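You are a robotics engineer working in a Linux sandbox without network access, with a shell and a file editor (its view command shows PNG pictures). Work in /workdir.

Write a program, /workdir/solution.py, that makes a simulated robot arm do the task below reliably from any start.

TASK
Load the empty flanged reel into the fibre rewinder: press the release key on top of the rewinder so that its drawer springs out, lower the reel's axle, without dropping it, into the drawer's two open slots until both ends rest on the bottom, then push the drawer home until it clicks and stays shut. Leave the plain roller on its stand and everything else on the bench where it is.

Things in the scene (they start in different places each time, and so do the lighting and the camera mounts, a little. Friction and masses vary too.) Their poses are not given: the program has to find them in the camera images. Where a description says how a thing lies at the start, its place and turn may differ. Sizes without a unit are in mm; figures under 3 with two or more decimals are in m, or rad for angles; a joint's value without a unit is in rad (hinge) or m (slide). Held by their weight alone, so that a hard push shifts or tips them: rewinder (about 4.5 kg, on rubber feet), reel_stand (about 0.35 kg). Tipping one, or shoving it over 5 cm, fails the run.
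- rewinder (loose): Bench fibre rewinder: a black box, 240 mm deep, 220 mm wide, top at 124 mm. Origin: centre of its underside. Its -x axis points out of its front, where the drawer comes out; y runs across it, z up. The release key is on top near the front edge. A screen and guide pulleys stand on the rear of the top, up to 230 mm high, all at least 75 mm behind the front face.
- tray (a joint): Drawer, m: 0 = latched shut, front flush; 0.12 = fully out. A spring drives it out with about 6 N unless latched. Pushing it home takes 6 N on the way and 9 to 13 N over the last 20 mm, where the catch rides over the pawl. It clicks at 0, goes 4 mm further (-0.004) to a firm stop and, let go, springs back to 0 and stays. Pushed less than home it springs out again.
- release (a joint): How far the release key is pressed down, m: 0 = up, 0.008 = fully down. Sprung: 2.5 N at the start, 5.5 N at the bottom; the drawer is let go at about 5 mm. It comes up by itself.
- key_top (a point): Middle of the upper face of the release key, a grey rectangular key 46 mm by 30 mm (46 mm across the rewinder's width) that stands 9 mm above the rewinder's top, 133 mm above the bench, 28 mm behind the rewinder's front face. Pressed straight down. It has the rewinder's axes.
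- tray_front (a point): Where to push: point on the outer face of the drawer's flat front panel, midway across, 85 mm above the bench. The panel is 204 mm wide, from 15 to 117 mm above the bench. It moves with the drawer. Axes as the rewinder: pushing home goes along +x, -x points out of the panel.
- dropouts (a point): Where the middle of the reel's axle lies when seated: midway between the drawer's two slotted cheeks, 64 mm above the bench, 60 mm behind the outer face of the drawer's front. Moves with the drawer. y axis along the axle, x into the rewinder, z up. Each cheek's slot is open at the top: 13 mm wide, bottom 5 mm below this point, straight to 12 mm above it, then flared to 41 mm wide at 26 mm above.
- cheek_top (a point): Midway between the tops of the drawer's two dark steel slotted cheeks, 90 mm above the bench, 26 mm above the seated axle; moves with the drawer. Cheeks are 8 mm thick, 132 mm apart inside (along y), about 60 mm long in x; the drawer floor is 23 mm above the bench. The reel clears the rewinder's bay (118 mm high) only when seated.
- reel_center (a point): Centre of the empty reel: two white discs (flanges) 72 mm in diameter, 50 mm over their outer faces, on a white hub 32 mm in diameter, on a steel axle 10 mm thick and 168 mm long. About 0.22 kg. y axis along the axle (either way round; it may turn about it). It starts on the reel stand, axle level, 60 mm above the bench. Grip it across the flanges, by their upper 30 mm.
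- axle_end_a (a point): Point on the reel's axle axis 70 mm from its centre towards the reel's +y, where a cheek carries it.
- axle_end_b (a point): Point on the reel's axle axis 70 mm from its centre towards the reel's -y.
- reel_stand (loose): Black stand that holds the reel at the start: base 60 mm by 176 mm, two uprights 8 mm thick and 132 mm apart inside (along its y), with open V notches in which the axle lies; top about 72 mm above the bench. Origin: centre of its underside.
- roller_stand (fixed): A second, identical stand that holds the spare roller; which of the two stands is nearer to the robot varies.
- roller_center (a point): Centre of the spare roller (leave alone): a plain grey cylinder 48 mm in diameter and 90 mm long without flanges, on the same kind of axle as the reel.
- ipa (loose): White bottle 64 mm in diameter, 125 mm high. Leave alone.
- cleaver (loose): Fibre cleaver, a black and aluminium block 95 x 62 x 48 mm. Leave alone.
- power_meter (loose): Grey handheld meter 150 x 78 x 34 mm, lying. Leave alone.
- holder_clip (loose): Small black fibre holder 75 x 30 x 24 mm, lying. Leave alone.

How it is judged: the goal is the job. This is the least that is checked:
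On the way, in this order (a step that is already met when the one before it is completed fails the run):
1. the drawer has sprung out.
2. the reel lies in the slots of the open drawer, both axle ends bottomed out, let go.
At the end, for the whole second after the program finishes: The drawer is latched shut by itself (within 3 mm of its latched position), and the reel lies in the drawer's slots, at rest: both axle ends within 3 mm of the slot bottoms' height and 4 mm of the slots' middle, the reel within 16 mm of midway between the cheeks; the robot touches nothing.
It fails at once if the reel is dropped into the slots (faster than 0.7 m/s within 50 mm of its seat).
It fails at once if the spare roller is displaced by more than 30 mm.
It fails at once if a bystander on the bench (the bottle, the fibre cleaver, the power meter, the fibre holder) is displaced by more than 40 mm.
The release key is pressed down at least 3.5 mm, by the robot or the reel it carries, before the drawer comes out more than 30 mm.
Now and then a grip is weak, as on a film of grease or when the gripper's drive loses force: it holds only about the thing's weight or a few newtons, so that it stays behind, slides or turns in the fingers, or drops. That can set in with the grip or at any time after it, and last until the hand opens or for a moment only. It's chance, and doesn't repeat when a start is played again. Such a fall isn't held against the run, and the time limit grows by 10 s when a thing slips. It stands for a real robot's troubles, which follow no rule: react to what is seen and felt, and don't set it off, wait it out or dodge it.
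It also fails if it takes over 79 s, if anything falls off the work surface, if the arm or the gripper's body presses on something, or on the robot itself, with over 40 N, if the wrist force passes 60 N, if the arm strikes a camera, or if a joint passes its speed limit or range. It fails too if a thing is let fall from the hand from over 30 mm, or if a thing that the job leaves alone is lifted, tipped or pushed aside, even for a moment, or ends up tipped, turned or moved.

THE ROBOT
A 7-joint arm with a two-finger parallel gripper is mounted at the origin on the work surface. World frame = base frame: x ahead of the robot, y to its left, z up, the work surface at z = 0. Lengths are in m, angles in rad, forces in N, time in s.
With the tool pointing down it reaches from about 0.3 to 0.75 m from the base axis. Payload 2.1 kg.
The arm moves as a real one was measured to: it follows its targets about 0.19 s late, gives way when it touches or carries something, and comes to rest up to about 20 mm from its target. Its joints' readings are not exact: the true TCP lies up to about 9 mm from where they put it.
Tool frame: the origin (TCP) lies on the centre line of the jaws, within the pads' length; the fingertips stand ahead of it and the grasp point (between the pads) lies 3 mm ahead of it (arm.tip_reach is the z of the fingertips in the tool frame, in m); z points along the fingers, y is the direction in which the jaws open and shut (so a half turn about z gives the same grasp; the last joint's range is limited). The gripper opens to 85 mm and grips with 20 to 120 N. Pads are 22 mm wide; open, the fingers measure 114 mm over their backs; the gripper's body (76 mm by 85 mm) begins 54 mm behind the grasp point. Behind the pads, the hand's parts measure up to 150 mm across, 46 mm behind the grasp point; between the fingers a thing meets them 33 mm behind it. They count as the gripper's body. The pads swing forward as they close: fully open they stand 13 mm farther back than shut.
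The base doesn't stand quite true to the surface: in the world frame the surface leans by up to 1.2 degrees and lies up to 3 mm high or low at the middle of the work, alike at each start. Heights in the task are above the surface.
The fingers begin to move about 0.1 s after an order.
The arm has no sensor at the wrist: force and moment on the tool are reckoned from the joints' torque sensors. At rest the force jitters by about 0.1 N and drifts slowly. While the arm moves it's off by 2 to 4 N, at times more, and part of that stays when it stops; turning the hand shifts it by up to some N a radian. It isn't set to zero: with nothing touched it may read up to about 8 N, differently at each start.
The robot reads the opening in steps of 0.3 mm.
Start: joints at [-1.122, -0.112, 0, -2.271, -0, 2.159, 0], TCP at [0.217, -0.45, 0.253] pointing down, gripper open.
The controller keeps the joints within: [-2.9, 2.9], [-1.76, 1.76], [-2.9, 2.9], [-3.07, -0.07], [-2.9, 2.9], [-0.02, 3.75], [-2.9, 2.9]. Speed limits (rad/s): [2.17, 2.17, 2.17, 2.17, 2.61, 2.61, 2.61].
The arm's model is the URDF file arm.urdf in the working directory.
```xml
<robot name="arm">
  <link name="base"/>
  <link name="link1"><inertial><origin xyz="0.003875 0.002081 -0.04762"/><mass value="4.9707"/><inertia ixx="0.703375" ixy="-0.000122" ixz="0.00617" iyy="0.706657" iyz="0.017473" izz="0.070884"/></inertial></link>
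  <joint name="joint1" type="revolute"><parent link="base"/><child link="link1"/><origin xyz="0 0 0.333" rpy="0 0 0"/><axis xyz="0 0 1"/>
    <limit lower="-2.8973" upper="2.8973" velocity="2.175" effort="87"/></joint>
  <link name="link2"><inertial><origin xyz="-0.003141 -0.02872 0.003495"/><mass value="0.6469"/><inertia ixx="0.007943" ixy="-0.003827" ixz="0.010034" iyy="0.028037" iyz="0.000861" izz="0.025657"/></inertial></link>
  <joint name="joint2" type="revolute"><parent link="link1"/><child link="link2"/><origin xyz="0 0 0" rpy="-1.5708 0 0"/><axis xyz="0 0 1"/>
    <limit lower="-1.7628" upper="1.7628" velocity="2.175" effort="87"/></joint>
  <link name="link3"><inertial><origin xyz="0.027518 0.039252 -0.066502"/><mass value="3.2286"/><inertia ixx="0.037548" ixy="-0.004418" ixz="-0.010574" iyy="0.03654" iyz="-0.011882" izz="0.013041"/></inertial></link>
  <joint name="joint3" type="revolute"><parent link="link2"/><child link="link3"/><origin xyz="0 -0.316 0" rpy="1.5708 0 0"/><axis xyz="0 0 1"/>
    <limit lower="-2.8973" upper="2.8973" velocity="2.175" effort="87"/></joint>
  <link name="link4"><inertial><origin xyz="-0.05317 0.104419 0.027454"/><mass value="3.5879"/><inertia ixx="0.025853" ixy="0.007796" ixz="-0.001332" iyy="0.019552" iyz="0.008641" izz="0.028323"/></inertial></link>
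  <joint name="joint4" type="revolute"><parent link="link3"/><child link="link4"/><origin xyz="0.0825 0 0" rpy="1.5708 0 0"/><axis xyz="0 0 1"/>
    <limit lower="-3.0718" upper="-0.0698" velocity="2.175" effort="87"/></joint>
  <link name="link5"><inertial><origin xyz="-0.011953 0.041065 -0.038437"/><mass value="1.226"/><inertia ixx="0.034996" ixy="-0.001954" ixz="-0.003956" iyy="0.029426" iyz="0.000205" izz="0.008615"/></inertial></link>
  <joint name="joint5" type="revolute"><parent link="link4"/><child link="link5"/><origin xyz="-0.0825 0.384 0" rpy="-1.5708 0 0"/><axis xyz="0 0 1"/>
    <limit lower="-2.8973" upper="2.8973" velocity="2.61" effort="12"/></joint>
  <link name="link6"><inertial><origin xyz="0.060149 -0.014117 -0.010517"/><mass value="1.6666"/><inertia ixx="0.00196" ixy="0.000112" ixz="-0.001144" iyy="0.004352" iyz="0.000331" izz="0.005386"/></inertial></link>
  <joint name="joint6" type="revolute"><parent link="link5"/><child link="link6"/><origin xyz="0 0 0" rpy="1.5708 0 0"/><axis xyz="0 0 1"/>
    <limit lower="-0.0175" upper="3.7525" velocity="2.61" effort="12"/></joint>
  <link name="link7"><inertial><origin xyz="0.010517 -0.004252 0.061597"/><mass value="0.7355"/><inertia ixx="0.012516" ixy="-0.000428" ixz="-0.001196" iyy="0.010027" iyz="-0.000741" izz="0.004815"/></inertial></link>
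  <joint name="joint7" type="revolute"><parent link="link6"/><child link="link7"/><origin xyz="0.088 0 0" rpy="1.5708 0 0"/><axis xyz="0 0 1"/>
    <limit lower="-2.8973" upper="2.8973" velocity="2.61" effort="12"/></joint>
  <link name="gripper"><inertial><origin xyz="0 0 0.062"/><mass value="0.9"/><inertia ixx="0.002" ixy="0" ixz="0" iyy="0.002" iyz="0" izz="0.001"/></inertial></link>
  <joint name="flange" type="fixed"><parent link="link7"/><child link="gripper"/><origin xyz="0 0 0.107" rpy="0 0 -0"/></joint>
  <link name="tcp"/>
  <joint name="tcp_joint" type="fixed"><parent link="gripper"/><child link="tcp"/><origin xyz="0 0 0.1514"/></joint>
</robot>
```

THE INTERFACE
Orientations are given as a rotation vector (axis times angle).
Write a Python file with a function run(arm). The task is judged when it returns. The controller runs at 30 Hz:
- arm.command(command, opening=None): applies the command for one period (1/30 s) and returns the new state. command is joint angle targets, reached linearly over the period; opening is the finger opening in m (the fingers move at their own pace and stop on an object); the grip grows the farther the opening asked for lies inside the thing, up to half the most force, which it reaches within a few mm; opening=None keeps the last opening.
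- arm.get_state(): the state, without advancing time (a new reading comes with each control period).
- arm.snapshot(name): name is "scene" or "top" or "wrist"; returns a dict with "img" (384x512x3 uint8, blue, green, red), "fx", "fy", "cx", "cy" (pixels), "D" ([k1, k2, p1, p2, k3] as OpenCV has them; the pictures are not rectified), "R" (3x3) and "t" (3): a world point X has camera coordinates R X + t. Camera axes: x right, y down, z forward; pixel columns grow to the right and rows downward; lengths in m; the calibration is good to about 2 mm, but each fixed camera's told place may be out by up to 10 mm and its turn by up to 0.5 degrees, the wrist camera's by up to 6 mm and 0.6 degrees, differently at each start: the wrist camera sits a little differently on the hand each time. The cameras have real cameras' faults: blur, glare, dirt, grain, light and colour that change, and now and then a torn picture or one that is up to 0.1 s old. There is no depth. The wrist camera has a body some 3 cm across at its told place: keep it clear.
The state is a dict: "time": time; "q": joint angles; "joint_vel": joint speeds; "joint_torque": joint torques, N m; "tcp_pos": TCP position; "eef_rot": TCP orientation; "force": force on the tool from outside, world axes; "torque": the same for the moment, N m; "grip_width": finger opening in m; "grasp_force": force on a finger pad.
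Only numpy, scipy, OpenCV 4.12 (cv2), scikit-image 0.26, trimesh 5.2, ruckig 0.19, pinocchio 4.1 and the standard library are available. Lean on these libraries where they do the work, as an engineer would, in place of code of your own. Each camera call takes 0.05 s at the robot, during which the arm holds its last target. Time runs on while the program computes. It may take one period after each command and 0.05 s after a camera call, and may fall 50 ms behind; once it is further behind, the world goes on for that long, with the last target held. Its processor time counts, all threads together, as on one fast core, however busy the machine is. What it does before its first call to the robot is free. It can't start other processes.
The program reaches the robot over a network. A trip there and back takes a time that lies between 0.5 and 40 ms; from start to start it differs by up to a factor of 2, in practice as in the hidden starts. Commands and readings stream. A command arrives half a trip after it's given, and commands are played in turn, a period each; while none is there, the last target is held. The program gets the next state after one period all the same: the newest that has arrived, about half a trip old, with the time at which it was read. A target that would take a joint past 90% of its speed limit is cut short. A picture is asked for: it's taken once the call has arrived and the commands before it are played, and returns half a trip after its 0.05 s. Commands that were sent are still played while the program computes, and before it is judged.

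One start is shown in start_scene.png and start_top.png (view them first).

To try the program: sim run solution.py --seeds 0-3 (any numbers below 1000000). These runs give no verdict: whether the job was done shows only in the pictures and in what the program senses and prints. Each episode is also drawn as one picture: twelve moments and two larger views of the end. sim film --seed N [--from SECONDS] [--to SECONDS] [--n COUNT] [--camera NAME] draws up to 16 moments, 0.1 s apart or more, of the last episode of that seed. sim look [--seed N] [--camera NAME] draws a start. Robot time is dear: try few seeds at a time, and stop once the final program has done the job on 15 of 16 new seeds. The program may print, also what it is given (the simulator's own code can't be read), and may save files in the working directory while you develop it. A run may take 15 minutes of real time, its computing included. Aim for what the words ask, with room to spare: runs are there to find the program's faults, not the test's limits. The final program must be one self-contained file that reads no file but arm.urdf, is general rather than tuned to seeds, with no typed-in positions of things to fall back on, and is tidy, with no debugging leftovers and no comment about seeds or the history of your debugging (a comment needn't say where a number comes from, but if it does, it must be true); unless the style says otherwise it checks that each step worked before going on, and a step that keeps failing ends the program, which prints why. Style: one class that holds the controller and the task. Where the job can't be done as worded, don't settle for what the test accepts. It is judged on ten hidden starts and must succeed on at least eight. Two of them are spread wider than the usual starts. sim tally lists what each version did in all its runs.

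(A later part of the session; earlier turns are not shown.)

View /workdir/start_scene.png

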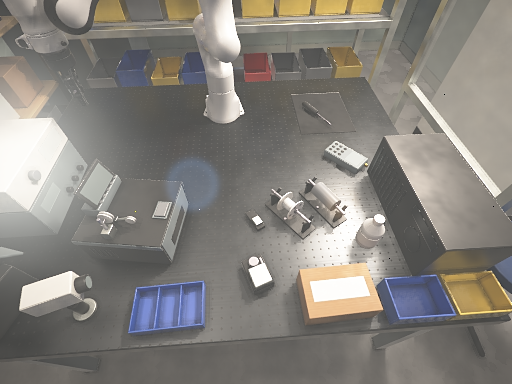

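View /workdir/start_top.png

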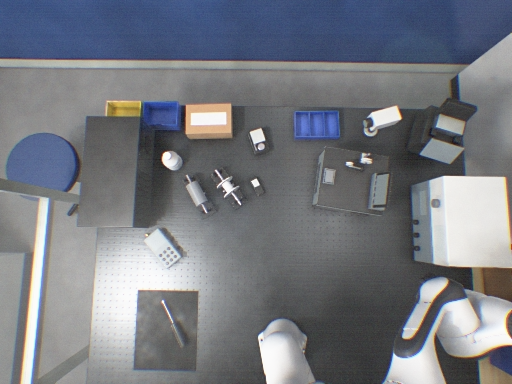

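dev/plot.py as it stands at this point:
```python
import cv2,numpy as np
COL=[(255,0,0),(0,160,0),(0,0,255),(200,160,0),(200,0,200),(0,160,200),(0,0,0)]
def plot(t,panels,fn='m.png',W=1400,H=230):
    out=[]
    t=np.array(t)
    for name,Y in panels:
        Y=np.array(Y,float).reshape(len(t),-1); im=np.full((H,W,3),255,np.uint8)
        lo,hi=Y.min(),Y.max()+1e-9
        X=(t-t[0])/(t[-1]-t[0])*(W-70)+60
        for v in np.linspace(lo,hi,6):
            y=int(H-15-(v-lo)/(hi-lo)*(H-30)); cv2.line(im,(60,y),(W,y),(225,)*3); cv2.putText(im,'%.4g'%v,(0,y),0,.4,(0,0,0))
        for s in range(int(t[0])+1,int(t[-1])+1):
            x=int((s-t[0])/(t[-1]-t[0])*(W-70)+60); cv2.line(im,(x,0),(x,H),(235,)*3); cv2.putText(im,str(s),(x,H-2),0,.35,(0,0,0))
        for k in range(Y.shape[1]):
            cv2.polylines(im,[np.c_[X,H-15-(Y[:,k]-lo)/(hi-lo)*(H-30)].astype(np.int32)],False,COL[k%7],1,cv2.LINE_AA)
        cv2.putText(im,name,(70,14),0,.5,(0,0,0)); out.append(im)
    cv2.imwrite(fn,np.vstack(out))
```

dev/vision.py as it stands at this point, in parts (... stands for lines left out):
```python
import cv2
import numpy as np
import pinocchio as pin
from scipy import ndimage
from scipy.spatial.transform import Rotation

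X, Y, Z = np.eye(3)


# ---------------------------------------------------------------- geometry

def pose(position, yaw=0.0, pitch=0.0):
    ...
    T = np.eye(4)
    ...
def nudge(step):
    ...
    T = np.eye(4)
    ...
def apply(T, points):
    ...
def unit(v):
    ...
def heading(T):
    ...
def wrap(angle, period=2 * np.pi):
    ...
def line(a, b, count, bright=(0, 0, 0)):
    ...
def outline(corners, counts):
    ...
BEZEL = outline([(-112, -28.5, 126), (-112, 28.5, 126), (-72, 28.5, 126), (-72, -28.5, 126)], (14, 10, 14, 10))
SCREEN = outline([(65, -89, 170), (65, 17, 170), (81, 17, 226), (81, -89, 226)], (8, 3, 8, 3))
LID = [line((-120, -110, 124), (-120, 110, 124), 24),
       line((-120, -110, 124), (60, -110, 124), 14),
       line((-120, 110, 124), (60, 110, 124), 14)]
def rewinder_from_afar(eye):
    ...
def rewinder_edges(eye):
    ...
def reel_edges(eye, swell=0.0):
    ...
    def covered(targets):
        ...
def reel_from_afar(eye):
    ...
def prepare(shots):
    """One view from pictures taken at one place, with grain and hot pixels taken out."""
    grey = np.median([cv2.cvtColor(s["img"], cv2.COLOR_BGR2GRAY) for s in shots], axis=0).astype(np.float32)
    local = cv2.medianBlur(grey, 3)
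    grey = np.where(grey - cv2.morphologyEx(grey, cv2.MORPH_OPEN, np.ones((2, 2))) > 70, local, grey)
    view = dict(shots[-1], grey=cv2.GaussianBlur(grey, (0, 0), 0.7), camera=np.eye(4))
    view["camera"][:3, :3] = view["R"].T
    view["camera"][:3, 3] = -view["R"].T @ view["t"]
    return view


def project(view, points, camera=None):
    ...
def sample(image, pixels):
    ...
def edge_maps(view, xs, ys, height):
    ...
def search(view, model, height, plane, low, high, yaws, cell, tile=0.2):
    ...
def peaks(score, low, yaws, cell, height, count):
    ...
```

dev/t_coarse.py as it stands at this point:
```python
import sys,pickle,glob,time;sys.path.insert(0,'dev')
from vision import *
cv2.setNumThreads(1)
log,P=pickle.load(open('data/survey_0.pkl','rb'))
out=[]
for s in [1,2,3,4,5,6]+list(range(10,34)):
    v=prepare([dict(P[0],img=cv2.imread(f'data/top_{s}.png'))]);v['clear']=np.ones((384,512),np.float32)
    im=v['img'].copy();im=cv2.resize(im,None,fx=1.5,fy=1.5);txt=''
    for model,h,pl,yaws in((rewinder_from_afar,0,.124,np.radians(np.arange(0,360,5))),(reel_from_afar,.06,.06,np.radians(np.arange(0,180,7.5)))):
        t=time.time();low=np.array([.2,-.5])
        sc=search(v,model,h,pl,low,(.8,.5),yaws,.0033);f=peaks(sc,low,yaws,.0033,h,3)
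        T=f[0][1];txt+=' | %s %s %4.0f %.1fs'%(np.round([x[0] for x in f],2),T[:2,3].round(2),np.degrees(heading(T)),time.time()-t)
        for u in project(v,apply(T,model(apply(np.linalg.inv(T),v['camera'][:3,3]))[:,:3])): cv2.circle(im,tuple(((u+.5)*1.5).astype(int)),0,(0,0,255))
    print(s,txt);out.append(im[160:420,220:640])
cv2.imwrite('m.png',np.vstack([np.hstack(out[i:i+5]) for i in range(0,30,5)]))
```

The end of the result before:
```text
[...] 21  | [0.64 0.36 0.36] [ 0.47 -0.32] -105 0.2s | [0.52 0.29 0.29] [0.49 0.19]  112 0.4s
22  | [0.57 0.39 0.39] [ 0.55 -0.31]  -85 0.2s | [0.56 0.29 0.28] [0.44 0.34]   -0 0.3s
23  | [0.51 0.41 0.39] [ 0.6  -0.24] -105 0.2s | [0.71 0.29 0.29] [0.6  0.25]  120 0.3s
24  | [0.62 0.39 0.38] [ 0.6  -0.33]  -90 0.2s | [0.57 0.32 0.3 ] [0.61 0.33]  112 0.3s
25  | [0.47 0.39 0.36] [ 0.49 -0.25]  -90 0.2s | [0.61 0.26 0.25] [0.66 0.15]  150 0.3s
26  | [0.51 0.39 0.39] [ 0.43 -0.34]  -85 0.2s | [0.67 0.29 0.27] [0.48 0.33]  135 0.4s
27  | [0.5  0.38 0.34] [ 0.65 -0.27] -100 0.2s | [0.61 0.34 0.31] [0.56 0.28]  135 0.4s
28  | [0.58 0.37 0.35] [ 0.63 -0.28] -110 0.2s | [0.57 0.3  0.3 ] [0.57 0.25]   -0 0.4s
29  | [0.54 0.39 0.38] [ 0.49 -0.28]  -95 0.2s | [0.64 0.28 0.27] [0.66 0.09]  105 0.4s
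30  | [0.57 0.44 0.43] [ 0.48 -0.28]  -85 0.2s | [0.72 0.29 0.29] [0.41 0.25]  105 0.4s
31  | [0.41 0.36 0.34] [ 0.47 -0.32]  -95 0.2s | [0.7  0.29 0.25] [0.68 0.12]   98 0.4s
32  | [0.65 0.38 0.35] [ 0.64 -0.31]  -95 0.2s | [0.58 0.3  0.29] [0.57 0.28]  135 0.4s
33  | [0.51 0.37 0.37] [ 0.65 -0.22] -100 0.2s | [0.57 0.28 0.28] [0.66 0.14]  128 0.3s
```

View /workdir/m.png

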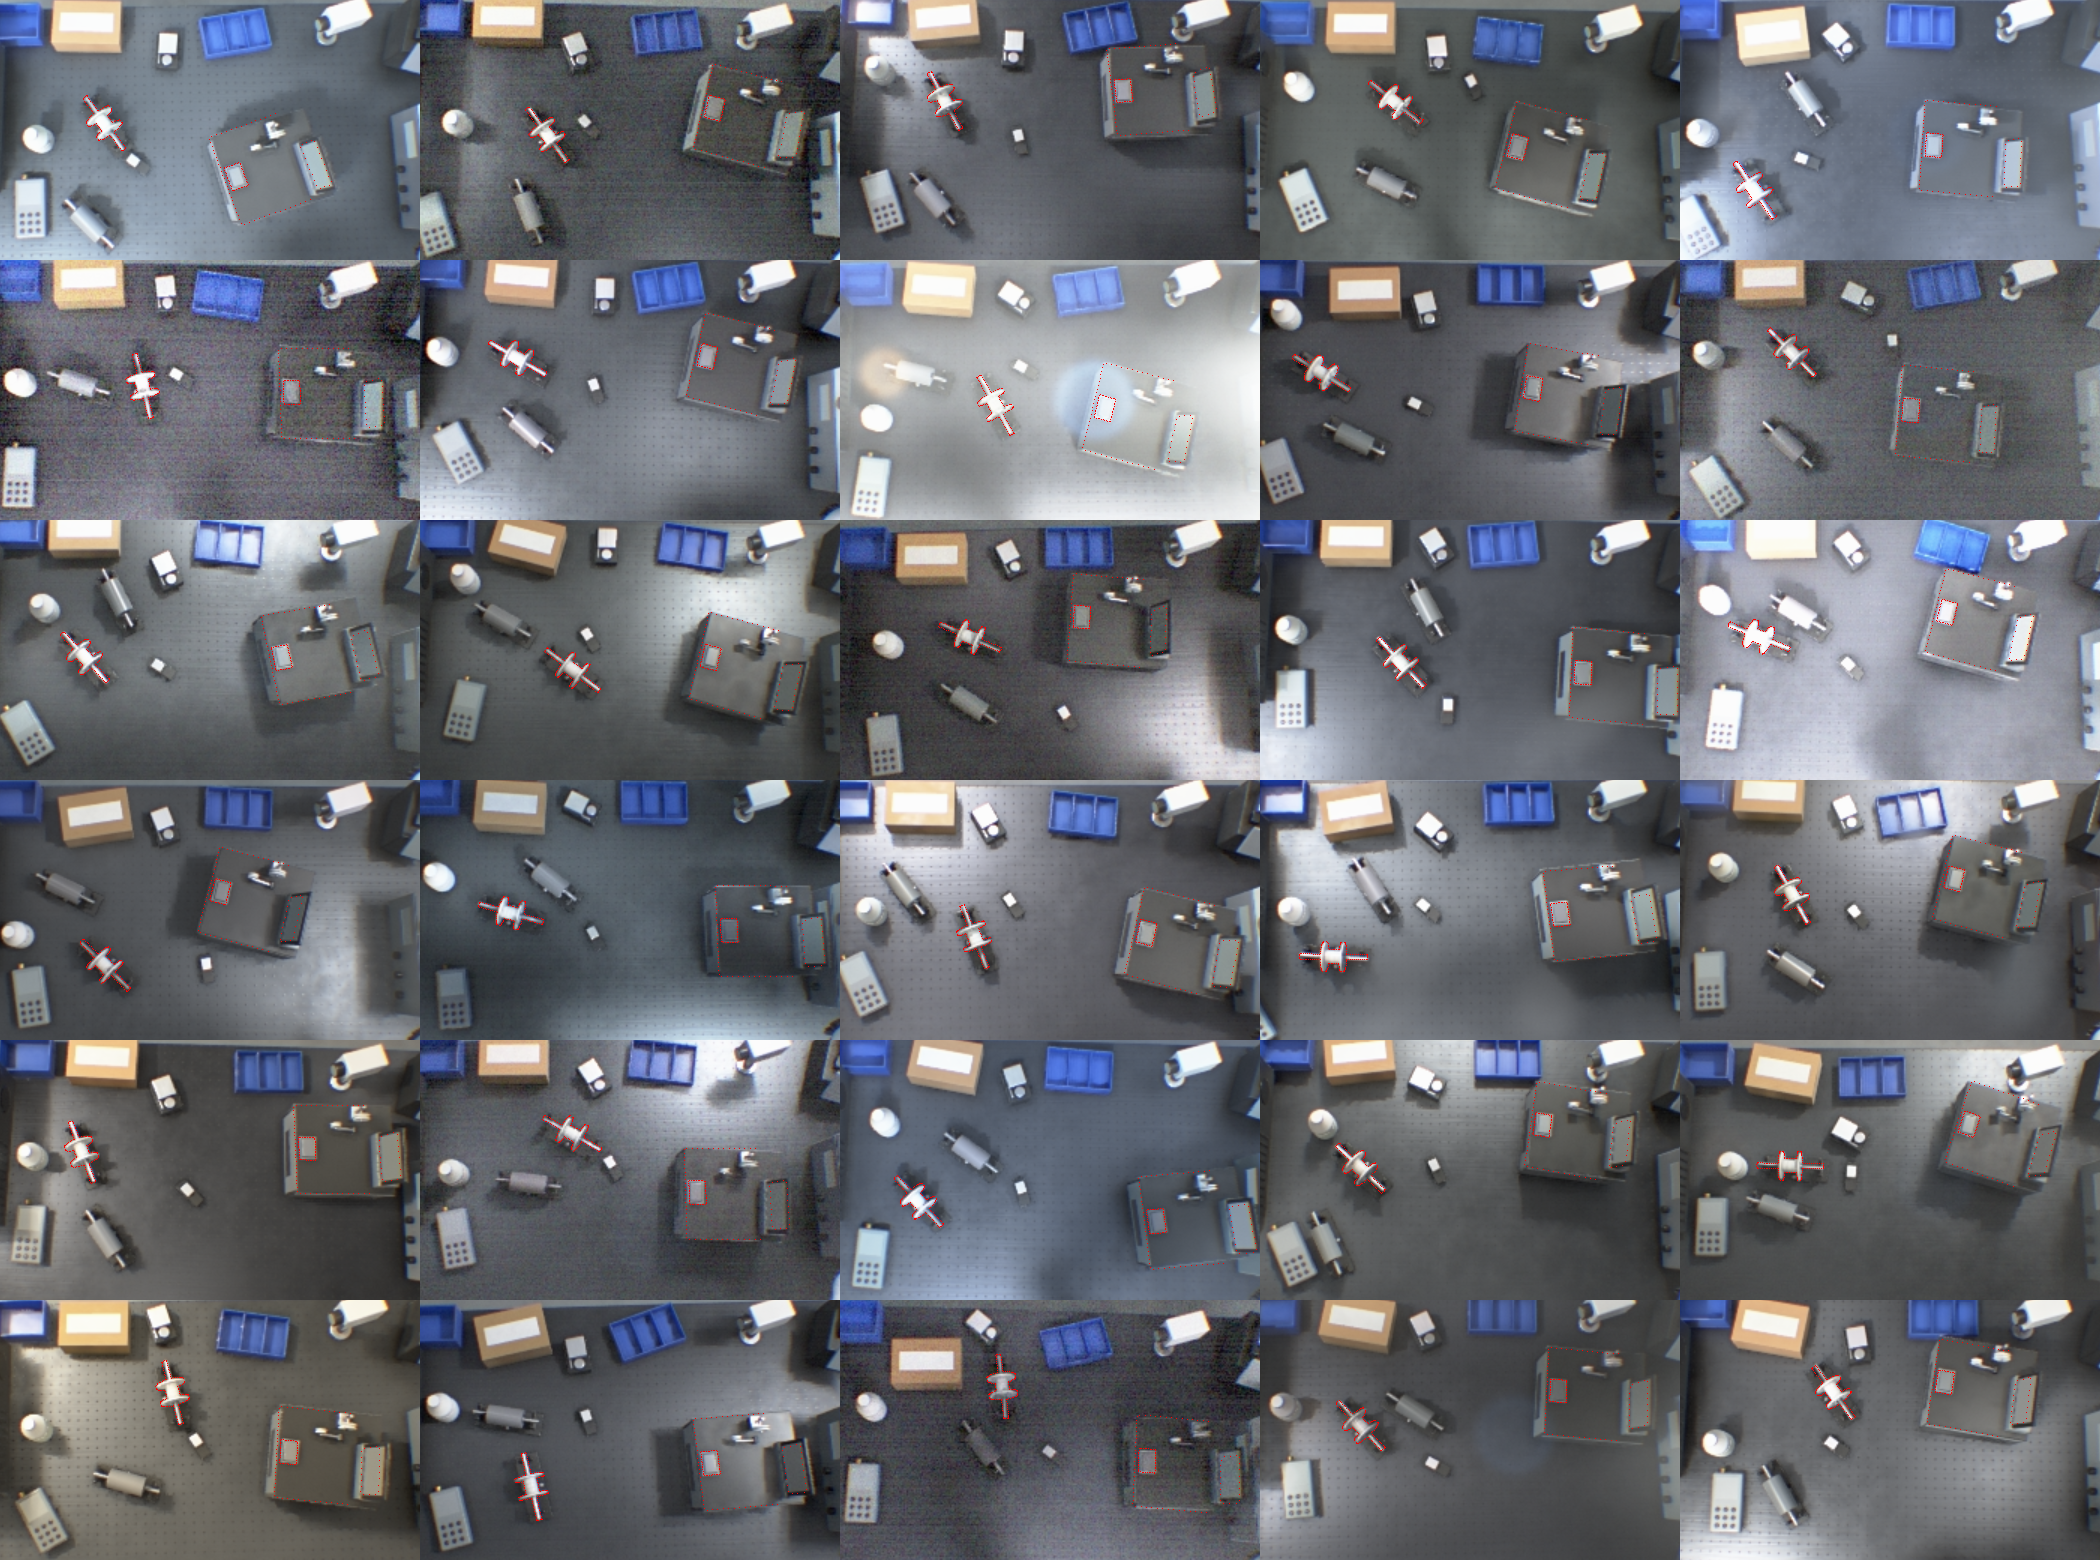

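```bash
cd /workdir; python3 - <<'E'
s=open('dev/vision.py').read()
s=s.replace("from scipy import ndimage\nfrom scipy.spatial.transform import Rotation\n","import ruckig\nfrom scipy import ndimage, optimize\n")
s=s.replace("""camera=np.eye(4))
""","""camera=np.eye(4), clear=np.ones_like(grey))
""")
s+='''

def find_edges(view, camera, T, model, reach):
    """Look across each model edge, up to reach pixels, for the edge in the picture."""
    edges = model(apply(np.linalg.inv(T), camera[:3, 3]))
    at, along, bright = (project(view, apply(T, edges[:, :3] + 0.001 * d), camera)
                         for d in (0, edges[:, 3:6], edges[:, 6:]))
    along = unit(along - at)
    normal = along[:, ::-1] * [-1, 1]
    normal[((bright - at) * normal).sum(1) < 0] *= -1
    seen = cv2.remap(view["clear"], at[None].astype(np.float32), None, cv2.INTER_LINEAR)[0] > 0.99
    steps = np.arange(-reach - 1, reach + 1.01, 0.25)
    across = at[:, None] + steps[:, None] * normal[:, None]
    profile = np.mean([sample(view["grey"], across + k * along[:, None]) for k in (-1.5, 0, 1.5)], axis=0)
    slope, steps = profile[:, 4:] - profile[:, :-4], steps[2:-2]
    slope = np.where(edges[:, 6:].any(1)[:, None], slope, np.abs(slope))
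    summit = (slope[:, 1:-1] >= slope[:, :-2]) & (slope[:, 1:-1] > slope[:, 2:])
    slope, steps = slope[:, 1:-1] * summit, steps[1:-1]
    best = (slope * np.exp(-(steps / reach) ** 2)).argmax(1)
    contrast = np.maximum(slope[np.arange(len(best)), best], 0)
    weight = contrast ** 2 / (contrast ** 2 + 5.0 ** 2)
    return edges[seen, :3], (at + steps[best, None] * normal)[seen], normal[seen], weight[seen], steps[best][seen]


def fit(views, model, prior, spread, mount_spread=None, start=None, reaches=(6, 4, 2.5, 2)):
    """Fit a model's pose to the views and, if mount_spread is given, a correction to the camera's mount.

    Returns the pose, the correction, and the share of the model's edges found where they should be.
    """
    spread = np.r_[spread, mount_spread] if mount_spread else np.array(spread)
    state = np.zeros(len(spread))
    if start is not None:
        offset = np.linalg.inv(prior) @ start
        state[:6] = np.r_[offset[:3, 3], pin.log3(offset[:3, :3])] / spread[:6]

    def unpack(x):
        step = x * spread
        return prior @ nudge(step), nudge(step[6:]) if mount_spread else np.eye(4)

    def match(reach):
        T, mount = unpack(state)
        return [find_edges(v, v["camera"] @ mount, T, model, reach) for v in views]

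    def residuals(x, found, soft):
        T, mount = unpack(x)
        out = [x]
        for view, (points, pixels, normal, weight, _) in zip(views, found):
            miss = ((project(view, apply(T, points), view["camera"] @ mount) - pixels) * normal).sum(1)
            out.append(np.sign(miss) * soft * np.sqrt(weight * np.log1p((miss / soft) ** 2)))
        return np.concatenate(out)

    for reach in reaches:
        state = optimize.least_squares(residuals, state, args=(match(reach), reach / 3), max_nfev=6).x
    hits = np.concatenate([weight * (np.abs(miss) < 1.3) for *_, weight, miss in match(3)])
    return *unpack(state), hits.sum() / max(len(hits), 40)


def locate(view, model, guess, plane, radius, turn):
    """The best match to a model within a radius and a turn of a guess."""
    cell, low = 0.0015, guess[:2, 3] - radius
    yaws = heading(guess) + np.arange(-turn, turn + 1e-6, 0.04)
    score = search(view, model, guess[2, 3], plane, low, low + 2 * radius, yaws, cell)
    return peaks(score, low, yaws, cell, guess[2, 3], 1)[0]
'''
open('dev/vision.py','w').write(s)
E
cat > dev/task0.py <<'E'

class Failure(Exception):
    """A step did not work."""

PERIOD = 1 / 30
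JOINT_STIFFNESS = np.diag([40, 30, 50, 25, 35, 25, 10.0])
JOINT_DAMPING = np.diag([4, 6, 5, 5, 3, 2, 1.0])
FLANGE_STIFFNESS = np.diag([350] * 3 + [10.0] * 3)
FLANGE_DAMPING = np.diag([32] * 3 + [1.2] * 3)
FRICTION = np.array([0.75, 0.9, 0.65, 1.0, 0.7, 0.8, 0.37])
SAG = np.array([0, -1.2, 0, 0.5, 0, 0, 0.07])
DOWN = np.diag([1, -1, -1, 1.0])
KEY_TOP = np.array([-0.092, 0, 0.133])

class ReelLoader:
    def __init__(self, arm):
        self.arm = arm
        self.model = pin.buildModelFromUrdf("arm.urdf")
        self.data = self.model.createData()
        self.tcp, self.flange = (self.model.getFrameId(n) for n in ("tcp", "gripper"))
        self.state = arm.get_state()
        self.plan = [np.array(self.state["q"])] * 6
        self.goal = self.coordinates(self.hand() @ DOWN)
        self.effort, self.rub = SAG.copy(), np.zeros(7)
        self.opening = 0.085
        self.mount = np.eye(4)
        self.forces = [np.array(self.state["force"])]

    def hand(self):
        return nudge(np.r_[self.state["tcp_pos"], self.state["eef_rot"]])

    def coordinates(self, T):
        return np.r_[T[:3, 3], pin.rpy.matrixToRpy(T[:3, :3])]

    def jacobian(self, q, frame):
        return pin.computeFrameJacobian(self.model, self.data, q, frame, pin.LOCAL_WORLD_ALIGNED)

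    def solve(self, goal, q):
        q, free = q.copy(), [0, 1, 3, 4, 5, 6]
        R = pin.rpy.rpyToMatrix(goal[3:]) @ DOWN[:3, :3]
        for _ in range(3):
            pin.framesForwardKinematics(self.model, self.data, q)
            now = self.data.oMf[self.tcp]
            miss = np.r_[goal[:3] - now.translation, pin.log3(R @ now.rotation.T)]
            J = self.jacobian(q, self.tcp)[:, free]
            q[free] += np.linalg.solve(J.T @ J + 1e-4 * np.eye(6), J.T @ miss)
        return q

    def step(self, learn=True):
        plan = self.plan = self.plan[1:] + [self.solve(self.goal, self.plan[-1])]
        q = plan[-1]
        speed = (q - plan[-2]) / PERIOD
        accel = (q - 2 * plan[-2] + plan[-3]) / PERIOD ** 2
        error = (plan[0] + plan[1]) / 2 - self.state["q"]
        J = self.jacobian(q, self.flange)
        stiffness = JOINT_STIFFNESS + J.T @ FLANGE_STIFFNESS @ J
        damping = JOINT_DAMPING + J.T @ FLANGE_DAMPING @ J
        self.rub = np.clip(self.rub + (q - plan[-2]) / 0.0005, -1, 1)
        if learn:
            rate = 1.4 * stiffness @ np.clip(error, -0.01, 0.01) + 0.45 * FRICTION * np.clip(error / 0.007, -1, 1)
            self.effort += PERIOD * rate / (1 + (np.abs(speed).max() / 0.3) ** 2)
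        torque = self.effort + 0.78 * FRICTION * self.rub + damping @ speed + pin.crba(self.model, self.data, q) @ accel
        self.state = self.arm.command(q + 0.5 * error + np.linalg.solve(stiffness, torque), self.opening)
        self.forces = self.forces[-3:] + [np.array(self.state["force"])]

    def force(self):
        return np.mean(self.forces, axis=0)

    def wait(self, seconds, learn=True):
        for _ in range(round(seconds / PERIOD)):
            self.step(learn)

    def move(self, T, speed=0.35, stop=None, learn=True):
        goal = self.coordinates(T)
        bearing = np.arctan2(goal[1], goal[0])
        goal[5] = bearing + wrap(goal[5] - bearing)
        request, path = ruckig.InputParameter(6), ruckig.Trajectory(6)
        request.current_position, request.target_position = self.goal, goal
        request.max_velocity = [speed] * 3 + [0.6, 0.6, 1.3]
        request.max_acceleration = [0.7] * 3 + [1.5, 1.5, 3.0]
        request.max_jerk = [3.0] * 3 + [8.0, 8.0, 12.0]
        request.synchronization = ruckig.Synchronization.Phase
        ruckig.Ruckig(6).calculate(request, path)
        for t in np.arange(PERIOD, path.duration + PERIOD, PERIOD):
            self.goal = np.array(path.at_time(min(t, path.duration))[0])
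            self.step(learn)
            if stop and stop():
                return True
        return False

    def settle(self, tolerance=0.001, patience=1.0):
        self.wait(0.2)
        for _ in range(round(patience / PERIOD)):
            if np.linalg.norm(self.state["tcp_pos"] - self.goal[:3]) < tolerance and np.abs(self.state["joint_vel"]).max() < 0.01:
                break
            self.step()

    def look(self, name="wrist"):
        if name == "wrist":
            self.wait(0.25, False)
        view = prepare([self.arm.snapshot(name) for _ in range(3)])
        if name == "wrist":
            view["camera"] = view["camera"] @ self.mount
            view["hand"] = self.hand()
            row = project(view, apply(self.hand(), [-0.015, 0, self.arm.tip_reach]))[1]
            view["clear"][int(row):] = 0
        return view

    def survey(self, views, model, height, plane, yaws):
        low, cell = np.array([0.2, -0.55]), 0.0035
        top, scene = (search(v, model, height, plane, low, (0.82, 0.55), yaws, cell, tile) for v,tile in zip(views,(.21,.21)))
        score = top + 0.5 * ndimage.maximum_filter(scene, (3, 13, 13), mode=("wrap", "nearest", "nearest"))
        return peaks(score, low, yaws, cell, height, 3)

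    def run(self):
        views = [self.look("top"), self.look("scene")]
        R = self.survey(views, rewinder_from_afar, 0, 0.124, np.radians(np.arange(0, 360, 5)))
        L = self.survey(views, reel_from_afar, 0.06, 0.06, np.radians(np.arange(0, 180, 7.5)))
        print([round(float(r[0]),2) for r in R+L], self.state['time'])
        rew, reel = R[0][1], L[0][1]
        self.move(pose(self.goal[:3]+[0.04,0.05,.06], self.goal[5]))
        key = apply(rew, KEY_TOP)
        views=[]
        for turn in (np.pi/2, 0):
            self.move(pose(key + 0.15 * Z, heading(rew) + turn) @ pose(0.02 * X))
            self.settle(0.003)
            views.append(self.look())
        s, rew = locate(views[1], rewinder_edges, rew, 0.124, 0.04, 0.16)
        s0, r0 = locate(views[0], rewinder_edges, rew, 0.124, 0.015, 0.04)
        rew, mount, quality = fit(views, rewinder_edges, rew, [.02,.02,.01,.012,.012,.05], [.004]*3+[.006]*3, reaches=(12,8,5,3,2))
        self.mount = mount
        print('rew', s, s0, quality, self.coordinates(rew).round(4), self.coordinates(mount).round(4))
        self.opening = 0
        over = rew @ pose(KEY_TOP + self.arm.tip_reach * Z)
        self.move(over @ pose(0.012 * Z)); self.settle()
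        self.look()
        rest = self.force()
        self.move(over @ pose(-0.04 * Z), 0.025, lambda: (self.force() - rest)[2] > 11, False)
        self.wait(0.4, False)
        at = apply(np.linalg.inv(over), self.state["tcp_pos"]); print('key', at, self.force() - rest)
        dz = at[2] + 0.008
        self.move(over @ pose(0.07 * Z))
        self.opening = 0.085
        seat = rew @ pose((-0.18, 0, 0.064 + dz))
        self.move(seat @ pose((0.03, 0, 0.19))); self.settle(); self.look()
        self.move(seat @ pose((0.0, 0, 0.14))); self.settle(); self.look()
        yaw = heading(rew) + 0.5 + wrap(heading(reel) - heading(rew) - 0.5, np.pi)
        reel = pose(reel[:3, 3], yaw)
        self.move(reel @ pose((0.03, 0, 0.14))); self.settle()
        v = self.look()
        s, reel = locate(v, reel_edges, reel, 0.06, 0.04, 0.2)
        reel, _, quality = fit([v], reel_edges, reel, [.02,.02,.01,.012,1e-5,.05])
        print('reel', s, quality, self.coordinates(reel).round(4))
        reel[2, 3] += dz
        self.move(reel @ pose((0, 0, 0.08))); self.settle(); self.look()
        self.move(reel @ pose((0, 0, 0.029)), 0.1); self.settle(); self.look()
        self.opening = 0.03
        self.wait(0.8, False); self.look()
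        print('grip', self.state['grip_width'], self.state['grasp_force'])
        self.move(reel @ pose((0, 0, 0.145)), 0.2); self.settle(); self.look()
        self.move(seat @ pose((0, 0, 0.145))); self.settle(); self.look()
        self.move(seat @ pose((0, 0, 0.029 + 0.035)), 0.15); self.settle(); self.look()
        rest = self.force()
        self.move(seat @ pose((0, 0, 0.0)), 0.03, lambda: (self.force() - rest)[2] > 9, False)
        self.wait(0.3, False); self.look()
        print('seat', apply(np.linalg.inv(seat), self.state["tcp_pos"]), self.force() - rest)
        self.opening = 0.08
        self.wait(0.6, False)
        self.move(seat @ pose((0.03, 0, 0.17))); self.settle(); self.look()
        self.opening = 0
        push = lambda x, z=0.0: rew @ pose((-0.12 + x, 0, 0.09 + dz + z), 0, -0.35) @ pose((-0.011, 0, self.arm.tip_reach))
        self.move(push(-0.14, 0.07)); self.move(push(-0.14)); self.settle(); self.look()
        rest = self.force()
        f = lambda: (rest - self.force()) @ rew[:3, 0]
        if not self.move(push(-0.01), 0.07, lambda: f() > 19, False):
            self.move(push(0.04), 0.025, lambda: f() > 19, False)
        self.wait(0.3, False)
        print('push', rew[:3,:3].T @ (self.state["tcp_pos"] - push(0)[:3, 3]), f())
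        self.move(push(-0.03), 0.1)
        self.move(rew @ pose((-0.15, 0, 0.22))); self.settle(); self.look()

def run(arm):
    ReelLoader(arm).run()
E
cat > dev/harness.py <<'E'


# ---- development harness
import pickle as _pk, time as _tm, traceback as _tb, hashlib as _hl
_run = run
class _Spy:
    def __init__(s, arm): s.a=arm; s.log=[]; s.tip_reach=arm.tip_reach; s.pics=[]
    def command(s,c,o=None):
        st=s.a.command(c,o); s.log.append((np.array(c),st,_me[0].goal.copy(),o)); return st
    def get_state(s): return s.a.get_state()
    def snapshot(s,n):
        p=s.a.snapshot(n); s.pics.append(dict(p,name=n,state=s.log[-1][1] if s.log else None)); return p
_me=[];_fits=[];_looks=[]
_init=ReelLoader.__init__
def _i(self,arm): _me.append(self); _init(self,arm)
ReelLoader.__init__=_i
_look=ReelLoader.look
def _l(self,*a,**k):
    v=_look(self,*a,**k); v['time']=self.state['time']; v['state']=self.state; _looks.append(v); return v
ReelLoader.look=_l
_fit=fit
def fit(views,model,*a,**k):
    r=_fit(views,model,*a,**k)
    for v in views:
        cam=v['camera']@r[1]; e=model(apply(np.linalg.inv(r[0]),cam[:3,3]))
        v.setdefault('drawn',[]).append(project(v,apply(r[0],e[:,:3]),cam))
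    _fits.append((views[-1]['time'],getattr(model,'__name__','?'),r))
    return r
def run(arm):
    spy=_Spy(arm)
    try: _run(spy)
    except Exception: print(_tb.format_exc())
    name='data/run_%d.pkl'%(_tm.time()*1000%1e9)
    _pk.dump(dict(log=spy.log,looks=_looks,fits=_fits),open(name,'wb')); print('LOG',name)
E
cat > dev/show.py <<'E'
import sys,pickle;sys.path.insert(0,'dev')
from plot import *
D=pickle.load(open(sys.argv[1],'rb'));L=D['log']
t=np.array([l[1]['time'] for l in L]);G=np.array([l[2] for l in L]);P=np.array([l[1]['tcp_pos'] for l in L])
Gd=np.vstack([G[:1]]*4+[G[:-4]])*.6+.4*np.vstack([G[:1]]*3+[G[:-3]])
plot(t,[('p',P),('err mm',((P-Gd[:,:3])*1e3).clip(-12,12)),('F',[l[1]['force'] for l in L]),('w',[l[1]['grip_width'] for l in L]),('gf',[l[1]['grasp_force'] for l in L])],'m2.png',1800,200)
I=[]
sc=float(sys.argv[2]) if len(sys.argv)>2 else 1
for v in D['looks'][2:]:
    im=cv2.resize(v['img'],None,fx=sc,fy=sc,interpolation=cv2.INTER_CUBIC)
    for k,U in enumerate(v.get('drawn',[])[-2:]):
        for u in U: cv2.circle(im,tuple(((u+.5)*sc).astype(int)),1,[(0,0,255),(0,255,0)][k],-1)
    cv2.putText(im,'%.1f'%v['time'],(5,15),0,.5,(0,255,255));I.append(im)
n=4 if sc<=1 else 3
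while len(I)%n:I.append(I[0]*0)
cv2.imwrite('m.png',np.vstack([np.hstack(I[i:i+n]) for i in range(0,len(I),n)]))
E
cat dev/vision.py dev/task0.py dev/harness.py > dev/try.py
python3 - <<'E'
import sys,pickle,time;sys.path.insert(0,'dev')
exec(open('dev/vision.py').read())
np.set_printoptions(precision=4,suppress=True)
log,P=pickle.load(open('data/survey_0.pkl','rb'))
W=[prepare([p]) for p in P if p['name']=='wrist'][1:3]
for w in W: w['clear'][238:]=0
t=time.time();s,r=locate(W[1],rewinder_edges,pose((.48,-.2,0),-1.75),.124,.04,.16);print(s,r[:3,3],heading(r),time.time()-t)
T,M,q=fit(W,rewinder_edges,r,[.02,.02,.01,.012,.012,.05],[.004]*3+[.006]*3,reaches=(12,8,5,3,2));print(T,M,q,time.time()-t)
import pinocchio as pin
m=pin.buildModelFromUrdf('arm.urdf');print(pin.crba(m,m.createData(),np.ones(7))[:3,:3])
E
sim run dev/try.py --seeds 4
```

```text
0.59467554 [ 0.4955 -0.2055  0.    ] -1.83 0.0316004753112793
[[-0.2414  0.9704 -0.0061  0.4974]
 [-0.9704 -0.2414  0.0031 -0.2069]
 [ 0.0015  0.0067  1.     -0.0009]
 [ 0.      0.      0.      1.    ]] [[ 1.      0.0002 -0.0009  0.0006]
 [-0.0002  1.     -0.0017  0.0008]
 [ 0.0009  0.0017  1.      0.0001]
 [ 0.      0.      0.      1.    ]] 0.883617 0.08223104476928711
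[[ 1.1712  0.3899 -0.1374]
 [ 0.3899  1.9623  0.4371]
 [-0.1374  0.4371  0.4913]]
seed 4: ran (48.93 s, 1.59 s of it while the program computed)
  peaks (forces smoothed over 0.04 s; joint_speed as a share of its limit): {'wrist_N': 21.14, 'joint_speed': 0.49}
  printed:
    [0.72, 0.5, 0.48, 0.88, 0.42, 0.39] 0.0
    rew 0.60294116 0.6134641 0.9025958 [ 0.4978 -0.2069  0.      0.006  -0.0048 -1.8148] [ 0.0013 -0.0003 -0.0001  0.0001 -0.0005 -0.    ]
    key [-8.25338177e-05  4.91451398e-05 -6.07881176e-03] [-3.04641401  2.59638952  9.08288268]
    reel 0.792702 0.9194389 [ 6.455e-01  1.872e-01  5.930e-02  1.100e-02 -1.000e-04 -6.791e-01]
    grip 0.049289999999999994 63.06862950325012
    seat [-0.00157149  0.00282012  0.02704204] [-3.97464034 -0.11246163 13.14189692]
    push [ 0.00512814 -0.00047597 -0.00280035] 21.14878653255969
    LOG data/run_213586892.pkl
seed 4 drawn, picture: /workdir/pics/film_2_4.png
1 run
```

```bash
cd /workdir; python3 dev/show.py data/run_213586892.pkl 1.25
```

View /workdir/m.png

View /workdir/m2.png

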